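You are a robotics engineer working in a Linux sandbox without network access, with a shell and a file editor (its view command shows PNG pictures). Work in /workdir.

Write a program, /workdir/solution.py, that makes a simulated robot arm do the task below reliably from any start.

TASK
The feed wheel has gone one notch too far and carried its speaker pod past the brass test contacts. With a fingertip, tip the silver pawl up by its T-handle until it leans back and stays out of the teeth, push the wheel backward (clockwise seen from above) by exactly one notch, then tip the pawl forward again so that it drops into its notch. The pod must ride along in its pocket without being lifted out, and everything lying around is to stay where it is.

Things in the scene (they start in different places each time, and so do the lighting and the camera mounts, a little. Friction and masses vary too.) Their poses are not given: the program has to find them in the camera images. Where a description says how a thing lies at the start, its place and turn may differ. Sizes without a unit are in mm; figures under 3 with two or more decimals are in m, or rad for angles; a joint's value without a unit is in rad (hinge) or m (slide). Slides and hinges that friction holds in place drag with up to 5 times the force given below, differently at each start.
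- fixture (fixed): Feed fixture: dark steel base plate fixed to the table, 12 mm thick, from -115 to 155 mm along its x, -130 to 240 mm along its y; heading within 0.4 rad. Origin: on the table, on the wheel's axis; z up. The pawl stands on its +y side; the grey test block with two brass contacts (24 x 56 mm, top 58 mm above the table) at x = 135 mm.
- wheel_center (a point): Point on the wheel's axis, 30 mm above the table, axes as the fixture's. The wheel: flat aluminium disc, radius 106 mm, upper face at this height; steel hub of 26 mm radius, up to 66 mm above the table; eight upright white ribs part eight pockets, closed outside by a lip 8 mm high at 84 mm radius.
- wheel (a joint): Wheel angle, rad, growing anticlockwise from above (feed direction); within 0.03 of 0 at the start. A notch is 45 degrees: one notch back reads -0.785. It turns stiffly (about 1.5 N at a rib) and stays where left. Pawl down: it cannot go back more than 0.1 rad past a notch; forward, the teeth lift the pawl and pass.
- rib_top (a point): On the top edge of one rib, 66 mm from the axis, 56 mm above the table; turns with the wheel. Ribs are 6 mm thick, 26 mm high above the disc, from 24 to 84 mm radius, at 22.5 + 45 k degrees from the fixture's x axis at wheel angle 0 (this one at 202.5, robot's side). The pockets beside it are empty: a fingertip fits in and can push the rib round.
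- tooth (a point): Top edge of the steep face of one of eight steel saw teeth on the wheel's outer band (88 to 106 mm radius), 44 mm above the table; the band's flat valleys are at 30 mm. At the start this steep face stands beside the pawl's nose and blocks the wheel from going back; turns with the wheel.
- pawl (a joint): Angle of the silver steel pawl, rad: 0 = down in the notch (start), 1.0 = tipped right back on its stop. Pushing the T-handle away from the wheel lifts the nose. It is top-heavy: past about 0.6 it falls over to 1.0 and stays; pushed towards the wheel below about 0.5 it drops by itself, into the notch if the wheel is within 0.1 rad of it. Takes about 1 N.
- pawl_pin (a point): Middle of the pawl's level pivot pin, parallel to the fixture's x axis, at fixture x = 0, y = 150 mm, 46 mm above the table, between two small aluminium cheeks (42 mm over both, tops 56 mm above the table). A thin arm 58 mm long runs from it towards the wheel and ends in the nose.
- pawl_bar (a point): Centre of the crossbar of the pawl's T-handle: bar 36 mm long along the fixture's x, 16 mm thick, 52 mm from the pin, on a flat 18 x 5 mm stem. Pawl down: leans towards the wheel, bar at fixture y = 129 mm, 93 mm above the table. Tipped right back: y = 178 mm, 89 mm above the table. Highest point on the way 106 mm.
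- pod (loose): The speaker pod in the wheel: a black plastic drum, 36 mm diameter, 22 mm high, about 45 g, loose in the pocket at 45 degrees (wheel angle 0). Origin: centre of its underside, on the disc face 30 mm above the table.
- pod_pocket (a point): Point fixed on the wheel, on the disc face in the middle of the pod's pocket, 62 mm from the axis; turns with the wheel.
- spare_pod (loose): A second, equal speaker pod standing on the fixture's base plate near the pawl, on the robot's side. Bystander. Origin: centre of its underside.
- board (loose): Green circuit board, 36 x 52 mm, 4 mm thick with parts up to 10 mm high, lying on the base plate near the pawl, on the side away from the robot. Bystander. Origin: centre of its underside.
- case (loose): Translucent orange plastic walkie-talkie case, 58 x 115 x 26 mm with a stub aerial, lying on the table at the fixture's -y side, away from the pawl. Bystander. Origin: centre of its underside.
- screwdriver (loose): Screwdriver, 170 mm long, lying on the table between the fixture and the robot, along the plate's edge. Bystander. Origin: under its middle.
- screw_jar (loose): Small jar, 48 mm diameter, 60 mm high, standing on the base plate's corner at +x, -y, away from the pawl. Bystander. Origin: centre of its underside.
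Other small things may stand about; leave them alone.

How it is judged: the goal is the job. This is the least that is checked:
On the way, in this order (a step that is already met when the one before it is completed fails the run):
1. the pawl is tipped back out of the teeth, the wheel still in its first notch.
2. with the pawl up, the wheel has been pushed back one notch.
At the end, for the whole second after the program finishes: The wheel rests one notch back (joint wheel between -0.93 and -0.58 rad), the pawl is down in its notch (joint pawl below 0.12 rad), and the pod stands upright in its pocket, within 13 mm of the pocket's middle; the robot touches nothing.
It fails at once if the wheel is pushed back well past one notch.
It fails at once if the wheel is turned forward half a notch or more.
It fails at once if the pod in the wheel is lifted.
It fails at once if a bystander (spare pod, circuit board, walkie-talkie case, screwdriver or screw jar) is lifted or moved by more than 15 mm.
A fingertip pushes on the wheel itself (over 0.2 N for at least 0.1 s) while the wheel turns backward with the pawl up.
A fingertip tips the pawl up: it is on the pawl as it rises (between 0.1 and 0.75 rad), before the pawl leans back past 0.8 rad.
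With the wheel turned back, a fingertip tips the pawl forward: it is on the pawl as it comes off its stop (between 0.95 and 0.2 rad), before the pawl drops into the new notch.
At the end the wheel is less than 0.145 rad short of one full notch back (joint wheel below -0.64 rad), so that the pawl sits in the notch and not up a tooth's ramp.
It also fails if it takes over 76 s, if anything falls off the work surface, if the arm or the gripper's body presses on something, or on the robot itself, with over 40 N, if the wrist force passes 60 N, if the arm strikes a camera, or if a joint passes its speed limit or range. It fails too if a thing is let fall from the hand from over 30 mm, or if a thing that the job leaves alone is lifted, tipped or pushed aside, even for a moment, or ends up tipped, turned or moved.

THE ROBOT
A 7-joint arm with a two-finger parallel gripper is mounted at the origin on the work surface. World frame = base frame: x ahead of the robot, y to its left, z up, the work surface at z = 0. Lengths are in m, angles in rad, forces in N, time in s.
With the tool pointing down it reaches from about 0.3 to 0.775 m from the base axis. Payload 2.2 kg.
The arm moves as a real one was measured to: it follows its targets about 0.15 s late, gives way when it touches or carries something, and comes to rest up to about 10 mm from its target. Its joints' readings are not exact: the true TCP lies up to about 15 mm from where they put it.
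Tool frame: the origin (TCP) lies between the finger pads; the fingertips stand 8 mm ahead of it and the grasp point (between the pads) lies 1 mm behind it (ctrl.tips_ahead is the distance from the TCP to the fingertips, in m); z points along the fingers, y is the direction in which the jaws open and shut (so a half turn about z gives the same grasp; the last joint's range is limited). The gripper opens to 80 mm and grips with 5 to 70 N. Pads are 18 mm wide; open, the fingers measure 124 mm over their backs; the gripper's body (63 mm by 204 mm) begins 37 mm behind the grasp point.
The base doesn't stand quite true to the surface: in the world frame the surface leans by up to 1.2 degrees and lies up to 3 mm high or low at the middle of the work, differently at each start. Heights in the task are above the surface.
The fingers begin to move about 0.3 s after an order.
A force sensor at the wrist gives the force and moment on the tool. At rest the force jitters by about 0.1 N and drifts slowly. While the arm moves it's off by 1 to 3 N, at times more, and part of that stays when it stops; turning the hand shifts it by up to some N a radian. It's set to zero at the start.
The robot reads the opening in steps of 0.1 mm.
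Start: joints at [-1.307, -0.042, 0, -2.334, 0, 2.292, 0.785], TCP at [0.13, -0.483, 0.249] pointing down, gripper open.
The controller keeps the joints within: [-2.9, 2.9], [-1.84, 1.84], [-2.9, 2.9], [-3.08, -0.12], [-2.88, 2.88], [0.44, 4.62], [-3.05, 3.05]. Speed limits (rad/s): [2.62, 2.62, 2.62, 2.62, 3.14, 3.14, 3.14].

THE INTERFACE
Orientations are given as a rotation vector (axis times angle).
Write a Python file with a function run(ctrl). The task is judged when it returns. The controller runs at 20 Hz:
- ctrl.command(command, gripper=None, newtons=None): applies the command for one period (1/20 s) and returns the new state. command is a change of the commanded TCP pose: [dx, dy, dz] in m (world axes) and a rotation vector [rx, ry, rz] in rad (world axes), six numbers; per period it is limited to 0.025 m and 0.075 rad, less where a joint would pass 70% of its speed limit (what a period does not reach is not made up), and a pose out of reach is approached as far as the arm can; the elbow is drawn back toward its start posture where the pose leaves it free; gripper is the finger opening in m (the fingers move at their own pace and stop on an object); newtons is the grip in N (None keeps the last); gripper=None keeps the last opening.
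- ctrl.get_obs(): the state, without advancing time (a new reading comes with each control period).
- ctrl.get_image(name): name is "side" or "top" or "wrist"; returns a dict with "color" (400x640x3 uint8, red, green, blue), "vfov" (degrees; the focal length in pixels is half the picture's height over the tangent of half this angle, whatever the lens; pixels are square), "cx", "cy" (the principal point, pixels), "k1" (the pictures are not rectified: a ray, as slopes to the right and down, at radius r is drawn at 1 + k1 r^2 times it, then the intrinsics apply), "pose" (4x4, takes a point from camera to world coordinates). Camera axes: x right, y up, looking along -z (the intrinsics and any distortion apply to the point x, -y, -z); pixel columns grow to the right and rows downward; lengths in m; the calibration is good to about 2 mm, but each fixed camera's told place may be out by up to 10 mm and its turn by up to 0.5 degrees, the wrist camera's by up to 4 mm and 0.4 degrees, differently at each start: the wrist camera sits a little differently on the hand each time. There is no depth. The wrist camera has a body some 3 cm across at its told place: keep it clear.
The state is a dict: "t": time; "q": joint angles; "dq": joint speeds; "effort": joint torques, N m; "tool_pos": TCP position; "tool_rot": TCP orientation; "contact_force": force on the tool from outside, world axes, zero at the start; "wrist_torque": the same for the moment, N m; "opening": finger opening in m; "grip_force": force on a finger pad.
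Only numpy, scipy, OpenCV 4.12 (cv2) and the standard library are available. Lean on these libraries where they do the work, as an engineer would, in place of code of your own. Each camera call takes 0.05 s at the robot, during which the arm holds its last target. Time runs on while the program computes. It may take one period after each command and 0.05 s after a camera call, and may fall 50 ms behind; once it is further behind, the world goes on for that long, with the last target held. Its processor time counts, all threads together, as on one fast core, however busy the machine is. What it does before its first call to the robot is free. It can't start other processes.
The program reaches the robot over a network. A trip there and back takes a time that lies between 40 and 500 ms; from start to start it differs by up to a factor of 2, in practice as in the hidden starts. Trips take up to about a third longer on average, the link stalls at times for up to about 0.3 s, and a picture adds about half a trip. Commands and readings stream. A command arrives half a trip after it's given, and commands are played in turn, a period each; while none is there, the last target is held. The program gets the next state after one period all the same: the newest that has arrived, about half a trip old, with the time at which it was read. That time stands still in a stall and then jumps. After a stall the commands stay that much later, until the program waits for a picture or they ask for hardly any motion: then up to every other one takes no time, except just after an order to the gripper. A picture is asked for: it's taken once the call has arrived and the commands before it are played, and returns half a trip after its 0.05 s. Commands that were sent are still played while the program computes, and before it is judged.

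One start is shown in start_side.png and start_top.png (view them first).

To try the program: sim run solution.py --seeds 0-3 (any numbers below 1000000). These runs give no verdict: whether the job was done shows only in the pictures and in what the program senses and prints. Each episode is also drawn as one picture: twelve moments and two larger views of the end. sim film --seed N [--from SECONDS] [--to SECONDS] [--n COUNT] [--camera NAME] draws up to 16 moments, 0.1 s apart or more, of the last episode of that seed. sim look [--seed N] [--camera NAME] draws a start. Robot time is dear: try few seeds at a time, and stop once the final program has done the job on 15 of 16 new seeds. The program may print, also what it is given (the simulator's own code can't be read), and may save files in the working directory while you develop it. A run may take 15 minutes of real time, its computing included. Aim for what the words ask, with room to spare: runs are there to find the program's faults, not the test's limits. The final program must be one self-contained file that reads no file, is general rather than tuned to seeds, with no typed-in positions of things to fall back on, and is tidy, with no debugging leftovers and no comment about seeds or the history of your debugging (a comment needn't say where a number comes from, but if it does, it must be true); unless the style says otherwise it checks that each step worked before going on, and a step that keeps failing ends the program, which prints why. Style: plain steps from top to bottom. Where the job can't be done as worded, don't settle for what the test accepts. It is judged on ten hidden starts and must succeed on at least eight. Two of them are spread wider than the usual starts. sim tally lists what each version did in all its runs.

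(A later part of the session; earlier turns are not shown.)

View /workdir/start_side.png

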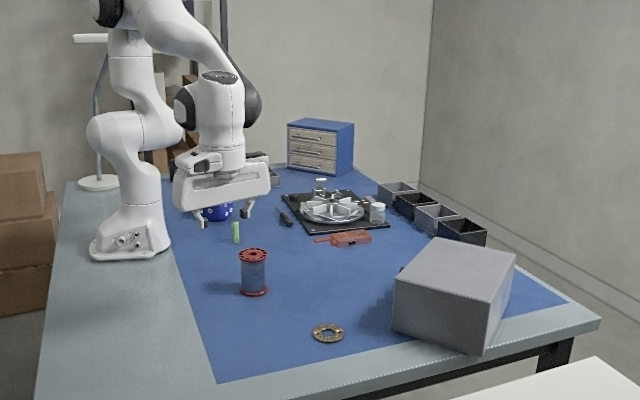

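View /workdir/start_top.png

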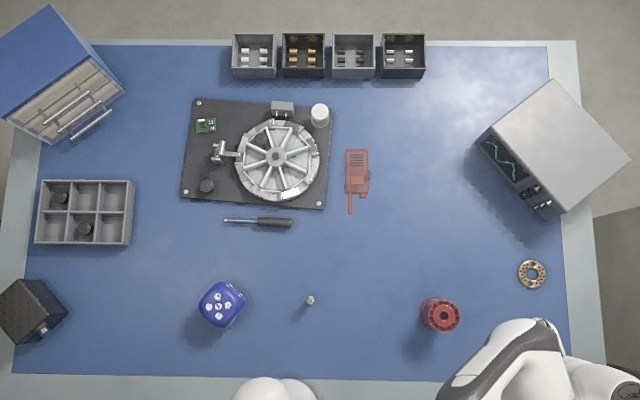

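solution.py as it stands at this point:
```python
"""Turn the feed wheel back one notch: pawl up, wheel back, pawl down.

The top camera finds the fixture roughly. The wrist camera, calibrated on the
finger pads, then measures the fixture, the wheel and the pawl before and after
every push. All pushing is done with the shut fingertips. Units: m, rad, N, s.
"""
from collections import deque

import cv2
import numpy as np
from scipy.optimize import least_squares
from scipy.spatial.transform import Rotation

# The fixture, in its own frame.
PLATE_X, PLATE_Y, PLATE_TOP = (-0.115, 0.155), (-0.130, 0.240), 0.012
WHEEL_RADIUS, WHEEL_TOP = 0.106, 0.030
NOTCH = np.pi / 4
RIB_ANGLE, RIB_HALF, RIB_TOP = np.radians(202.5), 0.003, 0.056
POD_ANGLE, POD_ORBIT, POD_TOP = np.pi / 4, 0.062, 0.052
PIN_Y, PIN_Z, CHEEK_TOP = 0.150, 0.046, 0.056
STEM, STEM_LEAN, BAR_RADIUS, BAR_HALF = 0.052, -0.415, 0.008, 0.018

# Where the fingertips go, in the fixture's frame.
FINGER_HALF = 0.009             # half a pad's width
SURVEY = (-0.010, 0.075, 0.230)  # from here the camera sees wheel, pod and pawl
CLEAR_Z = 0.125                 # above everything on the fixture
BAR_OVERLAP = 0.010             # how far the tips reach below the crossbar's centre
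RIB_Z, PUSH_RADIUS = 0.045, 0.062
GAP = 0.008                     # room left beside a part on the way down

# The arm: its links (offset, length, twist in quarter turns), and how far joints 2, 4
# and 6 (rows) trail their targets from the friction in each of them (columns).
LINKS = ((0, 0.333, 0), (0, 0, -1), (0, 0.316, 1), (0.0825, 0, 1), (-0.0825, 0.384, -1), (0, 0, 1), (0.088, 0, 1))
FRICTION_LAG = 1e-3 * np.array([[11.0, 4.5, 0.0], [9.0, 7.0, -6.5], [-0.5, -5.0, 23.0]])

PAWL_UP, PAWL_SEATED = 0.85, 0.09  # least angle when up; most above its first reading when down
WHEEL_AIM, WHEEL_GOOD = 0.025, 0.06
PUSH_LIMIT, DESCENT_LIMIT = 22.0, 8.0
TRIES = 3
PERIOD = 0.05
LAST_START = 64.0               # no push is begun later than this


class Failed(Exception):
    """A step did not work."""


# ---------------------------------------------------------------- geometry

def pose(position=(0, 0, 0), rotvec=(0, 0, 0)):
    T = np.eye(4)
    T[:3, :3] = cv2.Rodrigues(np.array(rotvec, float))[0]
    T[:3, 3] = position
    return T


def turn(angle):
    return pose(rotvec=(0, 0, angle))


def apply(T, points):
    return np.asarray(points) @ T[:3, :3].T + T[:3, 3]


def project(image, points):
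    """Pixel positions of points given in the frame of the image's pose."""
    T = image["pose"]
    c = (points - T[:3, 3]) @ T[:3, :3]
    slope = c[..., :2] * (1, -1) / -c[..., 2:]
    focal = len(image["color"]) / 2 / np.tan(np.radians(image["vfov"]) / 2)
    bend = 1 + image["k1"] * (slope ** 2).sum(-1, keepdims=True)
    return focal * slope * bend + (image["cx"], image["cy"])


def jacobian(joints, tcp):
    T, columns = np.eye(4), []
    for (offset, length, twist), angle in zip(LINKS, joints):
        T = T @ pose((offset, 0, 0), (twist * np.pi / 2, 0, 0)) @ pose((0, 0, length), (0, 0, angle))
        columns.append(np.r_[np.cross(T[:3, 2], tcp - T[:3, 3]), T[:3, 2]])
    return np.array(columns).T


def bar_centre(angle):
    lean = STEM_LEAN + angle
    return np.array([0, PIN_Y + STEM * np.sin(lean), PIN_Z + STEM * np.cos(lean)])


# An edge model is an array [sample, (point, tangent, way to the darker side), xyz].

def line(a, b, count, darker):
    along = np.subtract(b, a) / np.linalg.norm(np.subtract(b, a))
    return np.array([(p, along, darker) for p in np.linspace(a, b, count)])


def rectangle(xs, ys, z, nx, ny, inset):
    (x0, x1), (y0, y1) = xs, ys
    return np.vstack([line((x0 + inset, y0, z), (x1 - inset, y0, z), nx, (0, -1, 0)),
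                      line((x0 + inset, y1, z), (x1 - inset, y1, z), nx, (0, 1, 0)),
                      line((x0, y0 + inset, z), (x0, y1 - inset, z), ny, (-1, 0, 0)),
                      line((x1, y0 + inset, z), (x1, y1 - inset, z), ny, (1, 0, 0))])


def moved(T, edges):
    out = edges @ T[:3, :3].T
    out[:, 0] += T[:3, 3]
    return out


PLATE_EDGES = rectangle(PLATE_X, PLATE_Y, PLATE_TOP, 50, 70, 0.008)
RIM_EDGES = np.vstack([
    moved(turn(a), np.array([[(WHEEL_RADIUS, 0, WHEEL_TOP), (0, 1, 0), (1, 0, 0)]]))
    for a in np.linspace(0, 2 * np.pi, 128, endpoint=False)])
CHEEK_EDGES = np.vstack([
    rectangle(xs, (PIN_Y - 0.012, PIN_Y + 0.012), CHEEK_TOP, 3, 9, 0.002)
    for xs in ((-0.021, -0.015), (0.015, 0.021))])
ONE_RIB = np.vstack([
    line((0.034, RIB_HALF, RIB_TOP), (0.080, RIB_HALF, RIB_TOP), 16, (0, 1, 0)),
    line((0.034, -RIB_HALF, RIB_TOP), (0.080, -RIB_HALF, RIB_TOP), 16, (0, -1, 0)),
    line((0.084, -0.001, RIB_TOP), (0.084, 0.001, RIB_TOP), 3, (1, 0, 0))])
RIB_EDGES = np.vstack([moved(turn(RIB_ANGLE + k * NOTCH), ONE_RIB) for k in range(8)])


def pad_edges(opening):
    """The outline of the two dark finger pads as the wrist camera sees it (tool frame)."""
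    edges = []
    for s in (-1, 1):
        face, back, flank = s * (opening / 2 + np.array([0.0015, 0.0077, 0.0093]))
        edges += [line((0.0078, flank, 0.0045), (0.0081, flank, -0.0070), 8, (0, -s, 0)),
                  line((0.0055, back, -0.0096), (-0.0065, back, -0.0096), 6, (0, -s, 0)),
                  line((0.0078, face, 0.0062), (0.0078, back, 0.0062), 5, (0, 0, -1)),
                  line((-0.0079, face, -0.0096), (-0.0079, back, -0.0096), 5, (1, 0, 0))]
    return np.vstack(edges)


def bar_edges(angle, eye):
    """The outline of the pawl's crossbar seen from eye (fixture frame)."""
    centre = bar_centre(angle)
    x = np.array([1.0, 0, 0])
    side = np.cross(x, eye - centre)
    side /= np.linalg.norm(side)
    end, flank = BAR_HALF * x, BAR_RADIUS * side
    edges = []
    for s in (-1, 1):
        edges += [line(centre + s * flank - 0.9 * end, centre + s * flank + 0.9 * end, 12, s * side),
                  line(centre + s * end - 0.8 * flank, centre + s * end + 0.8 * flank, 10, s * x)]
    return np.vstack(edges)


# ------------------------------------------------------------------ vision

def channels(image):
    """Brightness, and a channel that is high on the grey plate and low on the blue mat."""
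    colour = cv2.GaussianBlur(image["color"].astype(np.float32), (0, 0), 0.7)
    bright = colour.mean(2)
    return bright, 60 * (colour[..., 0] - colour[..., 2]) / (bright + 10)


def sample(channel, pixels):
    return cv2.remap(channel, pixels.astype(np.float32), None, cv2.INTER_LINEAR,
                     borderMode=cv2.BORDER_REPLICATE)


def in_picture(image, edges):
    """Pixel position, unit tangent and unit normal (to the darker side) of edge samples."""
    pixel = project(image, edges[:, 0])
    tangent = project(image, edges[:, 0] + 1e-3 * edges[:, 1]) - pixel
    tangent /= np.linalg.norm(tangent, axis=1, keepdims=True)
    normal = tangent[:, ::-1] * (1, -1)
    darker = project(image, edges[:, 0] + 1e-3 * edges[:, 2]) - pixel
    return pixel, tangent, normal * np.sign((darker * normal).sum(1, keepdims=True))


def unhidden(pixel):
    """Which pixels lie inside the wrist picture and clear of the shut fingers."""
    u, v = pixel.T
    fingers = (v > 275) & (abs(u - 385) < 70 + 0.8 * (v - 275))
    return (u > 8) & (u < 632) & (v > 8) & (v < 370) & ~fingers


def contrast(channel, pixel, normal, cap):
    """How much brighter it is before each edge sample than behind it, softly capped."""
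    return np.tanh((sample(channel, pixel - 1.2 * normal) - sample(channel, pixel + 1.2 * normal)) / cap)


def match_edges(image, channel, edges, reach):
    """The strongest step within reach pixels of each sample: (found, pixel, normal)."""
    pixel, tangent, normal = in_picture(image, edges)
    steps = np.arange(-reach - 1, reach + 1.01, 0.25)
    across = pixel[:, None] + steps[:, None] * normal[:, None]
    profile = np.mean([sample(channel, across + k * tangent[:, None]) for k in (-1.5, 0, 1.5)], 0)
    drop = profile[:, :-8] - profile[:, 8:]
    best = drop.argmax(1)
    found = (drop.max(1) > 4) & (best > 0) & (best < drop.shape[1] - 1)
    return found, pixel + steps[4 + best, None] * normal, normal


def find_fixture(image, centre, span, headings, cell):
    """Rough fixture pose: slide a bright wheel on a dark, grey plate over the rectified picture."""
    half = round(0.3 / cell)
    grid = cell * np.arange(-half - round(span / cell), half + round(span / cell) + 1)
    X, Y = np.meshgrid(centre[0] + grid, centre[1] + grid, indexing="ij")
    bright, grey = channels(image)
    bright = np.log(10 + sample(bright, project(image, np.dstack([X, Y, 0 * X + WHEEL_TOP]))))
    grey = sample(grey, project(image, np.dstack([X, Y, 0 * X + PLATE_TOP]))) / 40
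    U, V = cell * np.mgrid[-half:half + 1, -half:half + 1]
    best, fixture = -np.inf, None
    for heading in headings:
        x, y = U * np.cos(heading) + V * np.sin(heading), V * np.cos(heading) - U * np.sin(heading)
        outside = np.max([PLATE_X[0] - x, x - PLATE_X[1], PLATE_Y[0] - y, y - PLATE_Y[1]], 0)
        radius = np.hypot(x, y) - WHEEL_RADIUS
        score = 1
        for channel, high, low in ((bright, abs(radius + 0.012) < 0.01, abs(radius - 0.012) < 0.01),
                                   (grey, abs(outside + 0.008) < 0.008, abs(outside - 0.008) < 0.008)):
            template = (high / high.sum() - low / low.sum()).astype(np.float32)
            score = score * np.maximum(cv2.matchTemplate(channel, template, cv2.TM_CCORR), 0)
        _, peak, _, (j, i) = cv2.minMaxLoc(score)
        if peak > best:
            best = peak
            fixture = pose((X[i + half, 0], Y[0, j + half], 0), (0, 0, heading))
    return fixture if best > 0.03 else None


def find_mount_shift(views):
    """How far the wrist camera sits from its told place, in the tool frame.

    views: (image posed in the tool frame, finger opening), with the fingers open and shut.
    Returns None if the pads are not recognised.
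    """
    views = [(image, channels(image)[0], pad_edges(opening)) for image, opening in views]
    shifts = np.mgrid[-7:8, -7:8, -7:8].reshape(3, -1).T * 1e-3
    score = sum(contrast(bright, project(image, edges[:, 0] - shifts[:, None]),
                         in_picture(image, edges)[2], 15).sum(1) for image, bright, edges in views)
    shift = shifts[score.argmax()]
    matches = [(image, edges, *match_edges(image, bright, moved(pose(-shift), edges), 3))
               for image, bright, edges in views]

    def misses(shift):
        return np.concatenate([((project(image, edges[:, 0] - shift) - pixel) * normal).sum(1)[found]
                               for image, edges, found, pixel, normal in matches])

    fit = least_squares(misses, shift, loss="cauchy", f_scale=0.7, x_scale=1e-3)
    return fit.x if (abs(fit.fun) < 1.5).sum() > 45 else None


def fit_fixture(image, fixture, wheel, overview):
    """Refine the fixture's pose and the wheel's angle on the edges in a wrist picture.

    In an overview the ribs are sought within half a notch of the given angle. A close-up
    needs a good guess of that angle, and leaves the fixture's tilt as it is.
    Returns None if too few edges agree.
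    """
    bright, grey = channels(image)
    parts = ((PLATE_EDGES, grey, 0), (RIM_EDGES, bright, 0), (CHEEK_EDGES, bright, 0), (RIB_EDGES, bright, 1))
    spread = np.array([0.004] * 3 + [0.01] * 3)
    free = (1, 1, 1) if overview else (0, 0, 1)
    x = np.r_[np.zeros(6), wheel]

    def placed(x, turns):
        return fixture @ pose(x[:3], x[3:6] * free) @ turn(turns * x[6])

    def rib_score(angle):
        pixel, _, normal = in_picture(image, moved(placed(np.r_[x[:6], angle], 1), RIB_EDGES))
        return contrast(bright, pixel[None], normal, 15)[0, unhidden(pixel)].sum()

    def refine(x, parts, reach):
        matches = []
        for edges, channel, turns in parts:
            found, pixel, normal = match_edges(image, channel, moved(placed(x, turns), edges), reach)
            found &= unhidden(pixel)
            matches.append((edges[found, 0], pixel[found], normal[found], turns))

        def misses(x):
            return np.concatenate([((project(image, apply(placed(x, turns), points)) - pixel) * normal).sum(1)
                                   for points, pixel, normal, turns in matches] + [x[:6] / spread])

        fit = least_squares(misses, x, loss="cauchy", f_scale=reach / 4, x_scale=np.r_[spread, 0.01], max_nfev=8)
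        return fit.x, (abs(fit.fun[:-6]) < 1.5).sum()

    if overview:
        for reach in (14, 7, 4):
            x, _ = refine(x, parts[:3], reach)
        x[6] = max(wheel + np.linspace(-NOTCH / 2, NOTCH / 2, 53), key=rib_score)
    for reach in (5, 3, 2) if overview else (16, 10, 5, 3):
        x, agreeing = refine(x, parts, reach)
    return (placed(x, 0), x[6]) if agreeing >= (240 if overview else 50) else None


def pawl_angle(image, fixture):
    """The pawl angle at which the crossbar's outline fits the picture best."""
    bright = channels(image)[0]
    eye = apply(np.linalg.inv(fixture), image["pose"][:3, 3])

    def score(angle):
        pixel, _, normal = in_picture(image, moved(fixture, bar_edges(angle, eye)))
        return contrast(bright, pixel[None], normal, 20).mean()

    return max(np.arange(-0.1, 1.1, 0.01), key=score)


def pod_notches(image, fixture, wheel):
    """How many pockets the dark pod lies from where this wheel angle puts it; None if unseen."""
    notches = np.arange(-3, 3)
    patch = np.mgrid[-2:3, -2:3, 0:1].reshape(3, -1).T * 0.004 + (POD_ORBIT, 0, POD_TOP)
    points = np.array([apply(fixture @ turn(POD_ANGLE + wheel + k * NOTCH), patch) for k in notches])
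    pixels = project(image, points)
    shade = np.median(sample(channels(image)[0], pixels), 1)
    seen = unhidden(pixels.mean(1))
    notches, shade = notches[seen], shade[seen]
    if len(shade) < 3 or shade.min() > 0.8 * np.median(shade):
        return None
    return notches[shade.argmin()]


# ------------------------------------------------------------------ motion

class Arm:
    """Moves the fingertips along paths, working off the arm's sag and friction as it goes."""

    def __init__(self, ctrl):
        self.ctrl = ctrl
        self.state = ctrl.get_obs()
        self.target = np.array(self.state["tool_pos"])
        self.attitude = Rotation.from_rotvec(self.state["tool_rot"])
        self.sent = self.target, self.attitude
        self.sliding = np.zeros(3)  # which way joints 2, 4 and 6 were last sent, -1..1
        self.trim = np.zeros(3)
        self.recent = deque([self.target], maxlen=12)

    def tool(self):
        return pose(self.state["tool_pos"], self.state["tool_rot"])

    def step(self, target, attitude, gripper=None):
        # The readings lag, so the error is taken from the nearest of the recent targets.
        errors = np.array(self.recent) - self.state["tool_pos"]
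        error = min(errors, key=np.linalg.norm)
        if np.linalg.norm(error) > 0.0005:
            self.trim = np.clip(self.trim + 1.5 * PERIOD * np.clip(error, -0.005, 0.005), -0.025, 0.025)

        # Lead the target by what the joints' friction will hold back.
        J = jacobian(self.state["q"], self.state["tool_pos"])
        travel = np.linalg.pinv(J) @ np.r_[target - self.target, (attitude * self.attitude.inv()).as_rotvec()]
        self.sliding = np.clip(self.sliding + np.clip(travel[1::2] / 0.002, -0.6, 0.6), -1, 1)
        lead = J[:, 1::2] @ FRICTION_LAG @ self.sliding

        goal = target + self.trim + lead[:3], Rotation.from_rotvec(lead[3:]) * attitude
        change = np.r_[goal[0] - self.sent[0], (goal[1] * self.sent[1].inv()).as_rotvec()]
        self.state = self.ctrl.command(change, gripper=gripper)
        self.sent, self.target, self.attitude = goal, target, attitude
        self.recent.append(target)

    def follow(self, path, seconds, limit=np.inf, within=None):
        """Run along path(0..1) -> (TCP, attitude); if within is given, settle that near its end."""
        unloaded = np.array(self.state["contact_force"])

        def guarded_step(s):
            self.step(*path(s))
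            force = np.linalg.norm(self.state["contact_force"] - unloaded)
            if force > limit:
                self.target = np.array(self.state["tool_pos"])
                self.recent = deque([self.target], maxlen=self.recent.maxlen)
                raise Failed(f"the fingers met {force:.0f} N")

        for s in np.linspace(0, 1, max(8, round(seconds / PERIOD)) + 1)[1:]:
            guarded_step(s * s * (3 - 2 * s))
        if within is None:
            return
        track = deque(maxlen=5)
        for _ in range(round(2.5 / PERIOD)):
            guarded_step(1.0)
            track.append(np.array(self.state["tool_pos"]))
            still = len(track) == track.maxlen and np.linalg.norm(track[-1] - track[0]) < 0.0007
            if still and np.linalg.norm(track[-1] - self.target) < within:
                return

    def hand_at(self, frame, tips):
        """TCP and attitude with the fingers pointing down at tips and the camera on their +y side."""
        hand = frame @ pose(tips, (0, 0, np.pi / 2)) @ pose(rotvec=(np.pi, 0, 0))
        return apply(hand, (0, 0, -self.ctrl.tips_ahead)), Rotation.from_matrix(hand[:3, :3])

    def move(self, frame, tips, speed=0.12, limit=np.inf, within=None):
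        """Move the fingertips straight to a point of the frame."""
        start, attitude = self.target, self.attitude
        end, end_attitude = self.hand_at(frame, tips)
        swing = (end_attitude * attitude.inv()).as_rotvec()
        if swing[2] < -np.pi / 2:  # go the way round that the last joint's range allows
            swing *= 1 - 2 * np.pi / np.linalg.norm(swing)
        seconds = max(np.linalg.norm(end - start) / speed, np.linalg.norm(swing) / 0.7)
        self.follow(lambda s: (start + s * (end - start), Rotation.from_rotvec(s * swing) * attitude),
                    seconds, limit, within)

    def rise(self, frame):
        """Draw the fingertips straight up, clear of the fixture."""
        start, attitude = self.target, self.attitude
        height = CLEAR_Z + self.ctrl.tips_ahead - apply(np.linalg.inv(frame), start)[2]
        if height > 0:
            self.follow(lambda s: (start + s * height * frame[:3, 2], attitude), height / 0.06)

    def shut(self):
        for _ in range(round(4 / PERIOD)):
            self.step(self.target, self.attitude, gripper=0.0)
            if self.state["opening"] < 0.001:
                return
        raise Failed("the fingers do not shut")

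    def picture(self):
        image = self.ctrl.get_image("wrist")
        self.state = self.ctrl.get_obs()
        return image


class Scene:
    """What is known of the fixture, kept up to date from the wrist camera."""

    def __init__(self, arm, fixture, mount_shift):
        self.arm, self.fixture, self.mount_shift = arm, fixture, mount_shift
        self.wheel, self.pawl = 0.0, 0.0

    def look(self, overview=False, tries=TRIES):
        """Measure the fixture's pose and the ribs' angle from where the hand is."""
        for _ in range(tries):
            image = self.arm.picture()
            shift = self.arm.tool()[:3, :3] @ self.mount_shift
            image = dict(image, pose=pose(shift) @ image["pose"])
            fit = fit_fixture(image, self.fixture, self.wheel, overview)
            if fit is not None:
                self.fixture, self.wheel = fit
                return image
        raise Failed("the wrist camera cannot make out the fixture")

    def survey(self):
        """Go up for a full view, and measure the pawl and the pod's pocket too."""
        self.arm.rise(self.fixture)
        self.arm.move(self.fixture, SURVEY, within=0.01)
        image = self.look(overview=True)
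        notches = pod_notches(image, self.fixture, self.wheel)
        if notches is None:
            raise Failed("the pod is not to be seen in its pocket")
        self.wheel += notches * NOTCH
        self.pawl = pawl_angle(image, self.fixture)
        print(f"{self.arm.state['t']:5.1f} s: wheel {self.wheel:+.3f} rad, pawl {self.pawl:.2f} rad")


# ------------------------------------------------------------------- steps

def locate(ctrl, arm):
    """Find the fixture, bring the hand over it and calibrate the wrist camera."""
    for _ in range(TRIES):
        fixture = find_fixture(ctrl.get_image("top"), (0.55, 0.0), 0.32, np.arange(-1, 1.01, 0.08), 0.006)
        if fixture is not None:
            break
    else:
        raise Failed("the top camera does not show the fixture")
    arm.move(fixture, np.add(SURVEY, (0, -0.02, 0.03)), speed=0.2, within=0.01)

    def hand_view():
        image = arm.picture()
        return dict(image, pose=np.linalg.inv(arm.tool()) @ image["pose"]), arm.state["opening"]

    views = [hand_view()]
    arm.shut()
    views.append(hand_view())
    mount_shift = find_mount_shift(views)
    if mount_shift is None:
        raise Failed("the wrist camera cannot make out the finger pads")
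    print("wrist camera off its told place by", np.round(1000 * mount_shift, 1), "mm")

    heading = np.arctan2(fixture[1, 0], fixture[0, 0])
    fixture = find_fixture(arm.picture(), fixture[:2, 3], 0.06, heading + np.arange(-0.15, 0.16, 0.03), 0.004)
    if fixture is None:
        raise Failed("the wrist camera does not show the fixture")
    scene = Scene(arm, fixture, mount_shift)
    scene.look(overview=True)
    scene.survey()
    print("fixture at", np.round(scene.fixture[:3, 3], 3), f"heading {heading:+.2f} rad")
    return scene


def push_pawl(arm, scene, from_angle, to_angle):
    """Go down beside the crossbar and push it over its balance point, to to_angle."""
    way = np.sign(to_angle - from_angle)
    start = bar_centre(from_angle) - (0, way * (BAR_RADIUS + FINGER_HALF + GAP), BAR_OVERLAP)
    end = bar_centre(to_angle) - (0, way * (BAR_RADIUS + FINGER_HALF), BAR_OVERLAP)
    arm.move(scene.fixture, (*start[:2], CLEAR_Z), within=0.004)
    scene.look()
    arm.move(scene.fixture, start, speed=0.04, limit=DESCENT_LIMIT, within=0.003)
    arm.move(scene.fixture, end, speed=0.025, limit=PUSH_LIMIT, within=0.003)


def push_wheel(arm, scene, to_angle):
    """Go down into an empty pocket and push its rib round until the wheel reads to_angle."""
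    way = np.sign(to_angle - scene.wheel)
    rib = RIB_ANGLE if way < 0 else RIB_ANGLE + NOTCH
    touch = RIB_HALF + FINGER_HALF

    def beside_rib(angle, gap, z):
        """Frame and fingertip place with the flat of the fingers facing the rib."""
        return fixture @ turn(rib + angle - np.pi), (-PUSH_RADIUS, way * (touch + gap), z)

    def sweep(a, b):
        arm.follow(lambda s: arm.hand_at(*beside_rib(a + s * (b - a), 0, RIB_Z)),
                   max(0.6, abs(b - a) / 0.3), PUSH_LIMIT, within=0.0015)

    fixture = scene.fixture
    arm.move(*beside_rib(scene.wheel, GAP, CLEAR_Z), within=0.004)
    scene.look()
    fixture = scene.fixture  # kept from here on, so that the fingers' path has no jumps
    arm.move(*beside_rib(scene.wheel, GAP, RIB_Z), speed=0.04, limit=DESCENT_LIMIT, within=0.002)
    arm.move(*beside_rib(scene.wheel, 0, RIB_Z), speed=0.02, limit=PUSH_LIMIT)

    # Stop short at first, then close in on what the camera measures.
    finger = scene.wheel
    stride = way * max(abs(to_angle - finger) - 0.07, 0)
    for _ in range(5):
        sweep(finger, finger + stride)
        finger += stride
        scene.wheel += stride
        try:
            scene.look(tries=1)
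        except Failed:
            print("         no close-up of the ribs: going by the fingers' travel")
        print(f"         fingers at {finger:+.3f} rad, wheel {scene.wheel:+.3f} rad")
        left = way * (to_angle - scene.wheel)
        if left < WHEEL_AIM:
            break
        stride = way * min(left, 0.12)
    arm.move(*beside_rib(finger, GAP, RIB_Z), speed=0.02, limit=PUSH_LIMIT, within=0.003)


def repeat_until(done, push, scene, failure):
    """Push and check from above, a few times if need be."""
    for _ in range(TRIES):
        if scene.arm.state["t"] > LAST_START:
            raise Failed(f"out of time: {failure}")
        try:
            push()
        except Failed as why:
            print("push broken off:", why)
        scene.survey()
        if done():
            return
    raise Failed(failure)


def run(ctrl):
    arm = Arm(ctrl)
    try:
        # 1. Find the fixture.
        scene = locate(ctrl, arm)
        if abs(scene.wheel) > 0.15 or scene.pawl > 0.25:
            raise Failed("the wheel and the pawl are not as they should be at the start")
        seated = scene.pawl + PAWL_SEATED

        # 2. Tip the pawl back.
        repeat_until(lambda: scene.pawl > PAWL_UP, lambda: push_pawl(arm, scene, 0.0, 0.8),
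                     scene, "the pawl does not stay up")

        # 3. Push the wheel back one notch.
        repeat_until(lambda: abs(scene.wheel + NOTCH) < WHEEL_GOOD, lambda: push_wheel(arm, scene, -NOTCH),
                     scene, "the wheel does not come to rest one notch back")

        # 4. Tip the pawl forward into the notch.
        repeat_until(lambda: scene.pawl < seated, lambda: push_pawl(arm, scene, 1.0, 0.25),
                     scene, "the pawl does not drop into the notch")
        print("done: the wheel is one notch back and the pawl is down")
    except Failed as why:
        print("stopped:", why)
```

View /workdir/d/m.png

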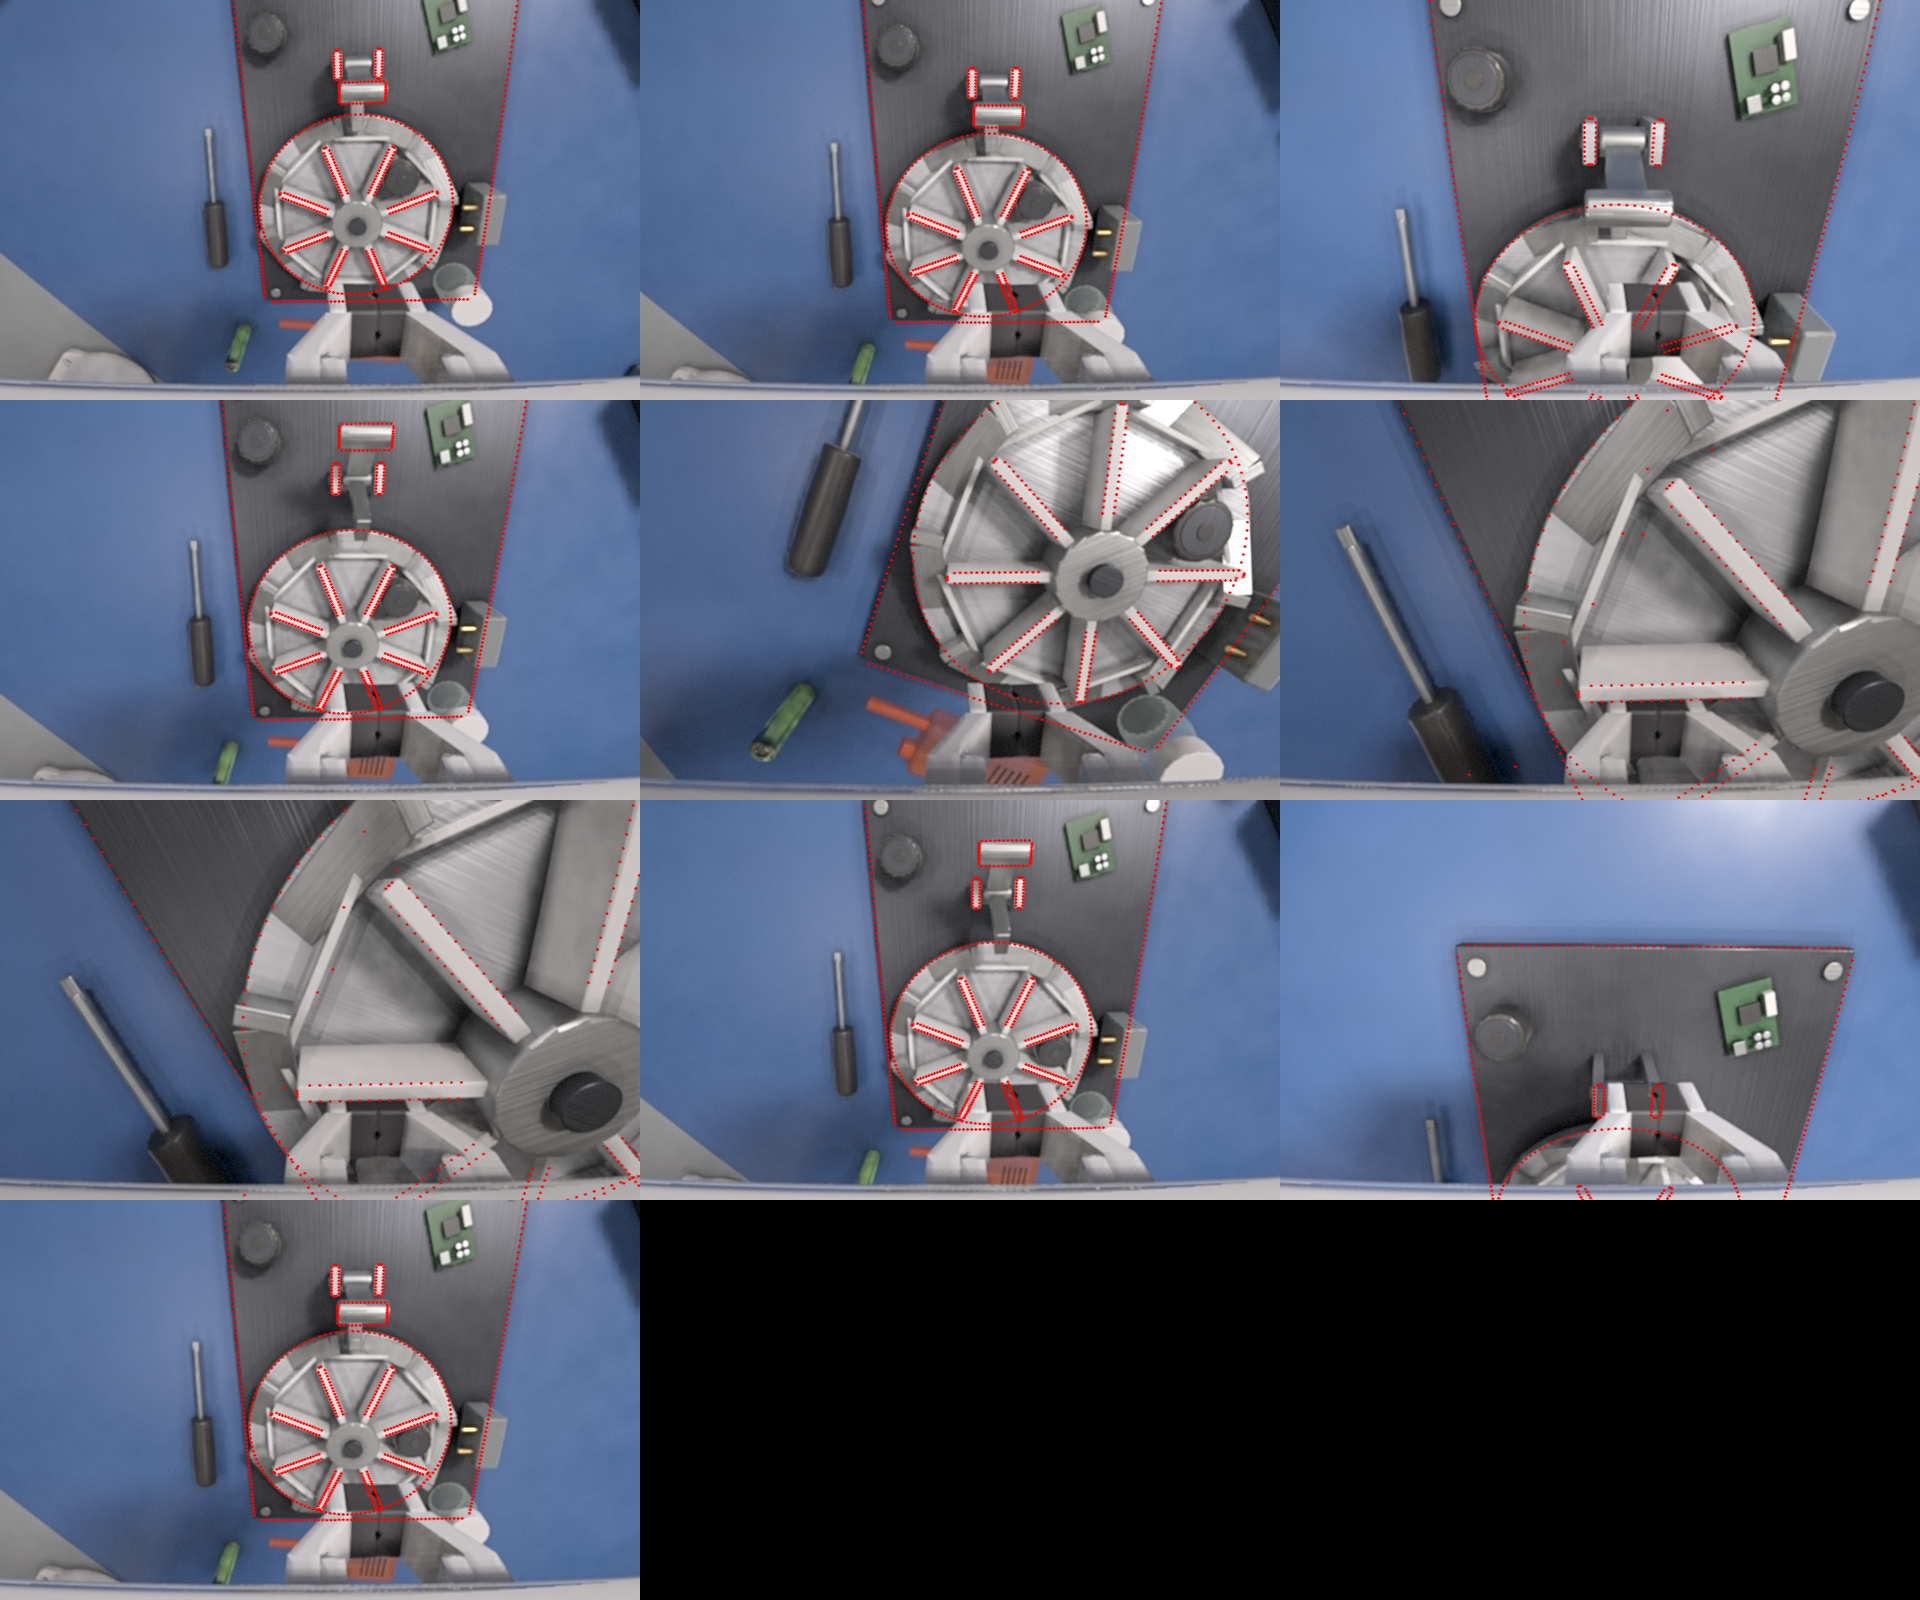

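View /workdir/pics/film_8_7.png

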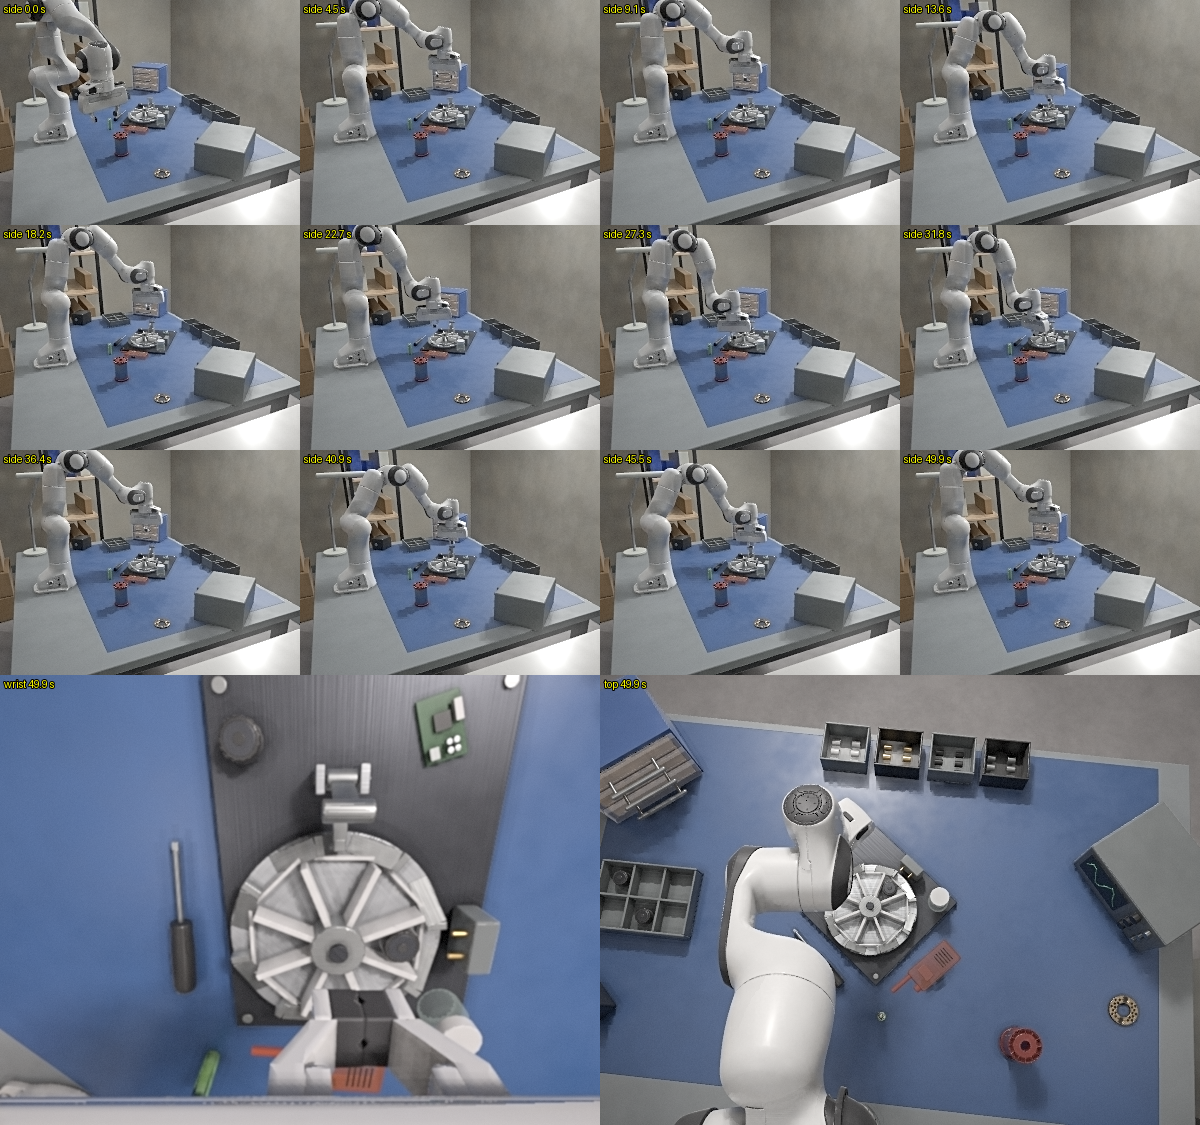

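```bash
cd /workdir; python3 - <<'E'
exec(open('ed.py').read())
rep("GAP = 0.008                     # room left beside a part on the way down","BAR_GAP, RIB_GAP = 0.012, 0.008  # room left beside the part on the way down")
rep("PAWL_UP, PAWL_SEATED = 0.85","PAWL_UP, PAWL_SEATED = 0.8")
rep("LAST_START = 64.0 ","LAST_START = 62.0 ")
between('def pod_notches','# -------','''def pod_in_pocket(image, fixture, wheel):
    """Whether the pod's own pocket is the darkest of those in view."""
    patch = np.mgrid[-3:4, -3:4, 0:1].reshape(3, -1).T * 0.004 + (POD_ORBIT, 0, POD_TOP)
    pixels = np.array([project(image, apply(fixture @ turn(POD_ANGLE + wheel + k * NOTCH), patch))
                       for k in range(8)])
    shade = np.median(sample(channels(image)[0], pixels), 1)
    return shade[0] <= shade[unhidden(pixels.mean(1))].min(initial=np.inf)


''')
between('    def step(','        # Lead the','''    def learn_trim(self):
        """Integrate the position error. Readings lag, so it is taken from the nearest recent target."""
        error = min(np.array(self.recent) - self.state["tool_pos"], key=np.linalg.norm)
        if np.linalg.norm(error) > 0.0005:
            self.trim = np.clip(self.trim + 1.5 * PERIOD * np.clip(error, -0.005, 0.005), -0.025, 0.025)

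    def step(self, target, attitude, gripper=None):
        """Send one target, led by what the joints' friction will hold back."""
''')
rep("        # Lead the target by what the joints' friction will hold back.\n","")
between('    def follow(','    def hand_at','''    def follow(self, path, seconds, within=None, limit=None):
        """Run along path(0..1) -> (TCP, attitude).

        within: then wait until the hand rests this near the path's end.
        limit: for work among the parts; trims the error out, and stops at this much force.
        """
        unloaded = np.array(self.state["contact_force"])

        def advance(s):
            self.step(*path(s))
            if limit is None:
                return
            self.learn_trim()
            force = np.linalg.norm(self.state["contact_force"] - unloaded)
            if force > limit:
                self.target, self.trim = np.array(self.state["tool_pos"]), np.zeros(3)
                self.step(self.target, self.attitude)
                raise Failed(f"the fingers met {force:.0f} N")

        for s in np.linspace(0, 1, max(8, round(seconds / PERIOD)) + 1)[1:]:
            advance(s * s * (3 - 2 * s))
        if within is None:
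            return
        track = deque(maxlen=5)
        for _ in range(round(2.5 / PERIOD)):
            advance(1.0)
            track.append(self.state)
            then, now = track[0], track[-1]
            miss = np.linalg.norm(now["tool_pos"] - self.target)
            if (miss < within and now["t"] - then["t"] > 3 * PERIOD
                    and np.linalg.norm(now["tool_pos"] - then["tool_pos"]) < 0.001):
                return
        if miss > within + 0.005:
            raise Failed(f"the hand stays {1000 * miss:.0f} mm from its target")

''')
rep("speed=0.12, limit=np.inf, within=None","speed=0.12, within=0.015, limit=None")
rep("seconds, limit, within)","seconds, within, limit)")
between('class Scene','# -------','''class Scene:
    """What is known of the fixture, kept up to date from the wrist camera."""

    def __init__(self, arm, fixture, mount_shift):
        self.arm, self.fixture, self.mount_shift = arm, fixture, mount_shift
        self.wheel, self.pawl, self.pod_seen = 0.0, None, None

    def look(self, overview=False):
        """Measure the fixture's pose and the wheel's angle. Returns the picture, None if it was of no use."""
        image = self.arm.picture()
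        image = dict(image, pose=pose(self.arm.tool()[:3, :3] @ self.mount_shift) @ image["pose"])
        fit = fit_fixture(image, self.fixture, self.wheel, overview)
        if fit is None:
            print("         unclear wrist picture: keeping the last estimate")
            return None
        self.fixture, self.wheel = fit
        return image

    def survey(self):
        """Go up for a full view, and measure the pawl and look for the pod too."""
        self.arm.rise(self.fixture)
        for attempt in range(TRIES):
            self.arm.move(self.fixture, np.add(SURVEY, (0.015 * attempt, 0, 0)))
            image = self.look(overview=True)
            if image is not None:
                self.pawl = pawl_angle(image, self.fixture)
                self.pod_seen = pod_in_pocket(image, self.fixture, self.wheel)
                print(f"{self.arm.state['t']:5.1f} s: wheel {self.wheel:+.3f} rad, pawl {self.pawl:+.2f} rad")
                return
        raise Failed("the wrist camera cannot make out the fixture")


''')
rep("speed=0.2, within=0.01)","speed=0.2, within=0.03)")
rep("FINGER_HALF + GAP)","FINGER_HALF + BAR_GAP)")
rep("(*start[:2], CLEAR_Z), within=0.004)","(*start[:2], CLEAR_Z))")
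rep("start, speed=0.04, limit=DESCENT_LIMIT, within=0.003","start, speed=0.04, within=0.003, limit=DESCENT_LIMIT")
rep("end, speed=0.025, limit=PUSH_LIMIT, within=0.003","end, speed=0.025, within=0.003, limit=PUSH_LIMIT")
between('    def sweep(','def repeat_until','''    def sweep(a, b):
        """Push from wheel angle a to b; the wheel is then about where the fingers got to."""
        try:
            arm.follow(lambda s: arm.hand_at(*beside_rib(a + s * (b - a), 0, RIB_Z)),
                       max(0.6, abs(b - a) / 0.3), within=0.0015, limit=PUSH_LIMIT)
        finally:
            x, y, _ = apply(np.linalg.inv(scene.fixture @ turn(rib)), arm.state["tool_pos"])
            scene.wheel = np.arctan2(y, x) + way * np.arctan2(touch, PUSH_RADIUS)

    fixture = scene.fixture
    arm.move(*beside_rib(scene.wheel, RIB_GAP, CLEAR_Z))
    scene.look()
    fixture, fingers = scene.fixture, scene.wheel  # the path keeps this frame, so it has no jumps
    arm.move(*beside_rib(fingers, RIB_GAP, RIB_Z), speed=0.04, within=0.002, limit=DESCENT_LIMIT)
    arm.move(*beside_rib(fingers, 0, RIB_Z), speed=0.02, within=None, limit=PUSH_LIMIT)

    # Stop short at first, then close in on what the camera measures.
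    stride = way * max(abs(to_angle - fingers) - 0.05, 0)
    for _ in range(4):
        sweep(fingers, fingers + stride)
        fingers += stride
        scene.look()
        print(f"         fingers at {fingers:+.3f} rad, wheel {scene.wheel:+.3f} rad")
        left = way * (to_angle - scene.wheel)
        if left < WHEEL_AIM:
            break
        stride = way * min(left, 0.1)
    arm.move(*beside_rib(fingers, RIB_GAP, RIB_Z), speed=0.02, within=0.002, limit=PUSH_LIMIT)


''')
rep('''        print("done: the wheel is one notch back and the pawl is down")''','''
        # 5. Check the result.
        if abs(scene.wheel + NOTCH) > 0.1:
            raise Failed("the wheel has moved out of its notch")
        if not scene.pod_seen:
            raise Failed("the pod is not to be seen in the pocket by the contacts")
        print("done: the wheel is one notch back, the pawl is down and the pod is by the contacts")''')
save()
E
cat solution.py rec.py > dev.py; sim run dev.py --seeds 21,41,22,12
```

```text
seed 21: ran (44.81 s, 0.71 s of it while the program computed)
  peaks (forces smoothed over 0.04 s; joint_speed as a share of its limit): {'wrist_N': 7.47, 'joint_speed': 0.22}
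  printed:
    wrist camera off its told place by [-1.  -0.9  1.2] mm
      8.7 s: wheel +0.006 rad, pawl -0.10 rad
    fixture at [0.523 0.066 0.007] heading +0.04 rad
     17.4 s: wheel +0.006 rad, pawl +0.89 rad
             fingers at -0.735 rad, wheel -0.700 rad
             fingers at -0.821 rad, wheel -0.795 rad
     34.2 s: wheel -0.806 rad, pawl +0.86 rad
     43.3 s: wheel -0.805 rad, pawl -0.09 rad
    done: the wheel is one notch back, the pawl is down and the pod is by the contacts
    /workdir/d/r309466.pkl
seed 41: ran (43.28 s, 0.78 s of it while the program computed)
  peaks (forces smoothed over 0.04 s; joint_speed as a share of its limit): {'wrist_N': 5.05, 'joint_speed': 0.22}
  printed:
    wrist camera off its told place by [-2.6 -0.8  3.2] mm
      9.1 s: wheel +0.020 rad, pawl -0.10 rad
    fixture at [ 0.615 -0.039  0.009] heading +0.36 rad
     17.3 s: wheel +0.020 rad, pawl +0.91 rad
             fingers at -0.735 rad, wheel -0.751 rad
             fingers at -0.770 rad, wheel -0.776 rad
     33.2 s: wheel -0.751 rad, pawl +0.91 rad
     41.8 s: wheel -0.751 rad, pawl -0.06 rad
    done: the wheel is one notch back, the pawl is down and the pod is by the contacts
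    /workdir/d/r248148.pkl
seed 22: ran (45.32 s, 0.72 s of it while the program computed)
  peaks (forces smoothed over 0.04 s; joint_speed as a share of its limit): {'wrist_N': 8.4, 'joint_speed': 0.2}
  printed:
    wrist camera off its told place by [ 1.3 -1.3 -0.5] mm
      8.7 s: wheel -0.005 rad, pawl -0.05 rad
    fixture at [ 0.61  -0.131  0.005] heading -0.20 rad
     17.5 s: wheel -0.006 rad, pawl +0.94 rad
             fingers at -0.735 rad, wheel -0.726 rad
             fingers at -0.794 rad, wheel -0.772 rad
     34.6 s: wheel -0.781 rad, pawl +0.94 rad
     43.8 s: wheel -0.781 rad, pawl -0.06 rad
    done: the wheel is one notch back, the pawl is down and the pod is by the contacts
    /workdir/d/r267630.pkl
seed 12: ran (46.7 s, 0.78 s of it while the program computed)
  peaks (forces smoothed over 0.04 s; joint_speed as a share of its limit): {'wrist_N': 7.12, 'joint_speed': 0.21}
  printed:
    wrist camera off its told place by [-1.7 -0.7  2.9] mm
      8.8 s: wheel -0.011 rad, pawl -0.04 rad
    fixture at [0.575 0.015 0.007] heading -0.44 rad
     17.9 s: wheel -0.012 rad, pawl +0.99 rad
             fingers at -0.735 rad, wheel -0.740 rad
             fingers at -0.781 rad, wheel -0.786 rad
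     35.0 s: wheel -0.778 rad, pawl +0.98 rad
     45.2 s: wheel -0.779 rad, pawl -0.01 rad
    stopped: the pod is not to be seen in the pocket by the contacts
    /workdir/d/r257638.pkl
seed 12 drawn, picture: /workdir/pics/film_12_12.png
seed 21 drawn, picture: /workdir/pics/film_12_21.png
seed 22 drawn, picture: /workdir/pics/film_12_22.png
seed 41 drawn, picture: /workdir/pics/film_12_41.png
4 run
```

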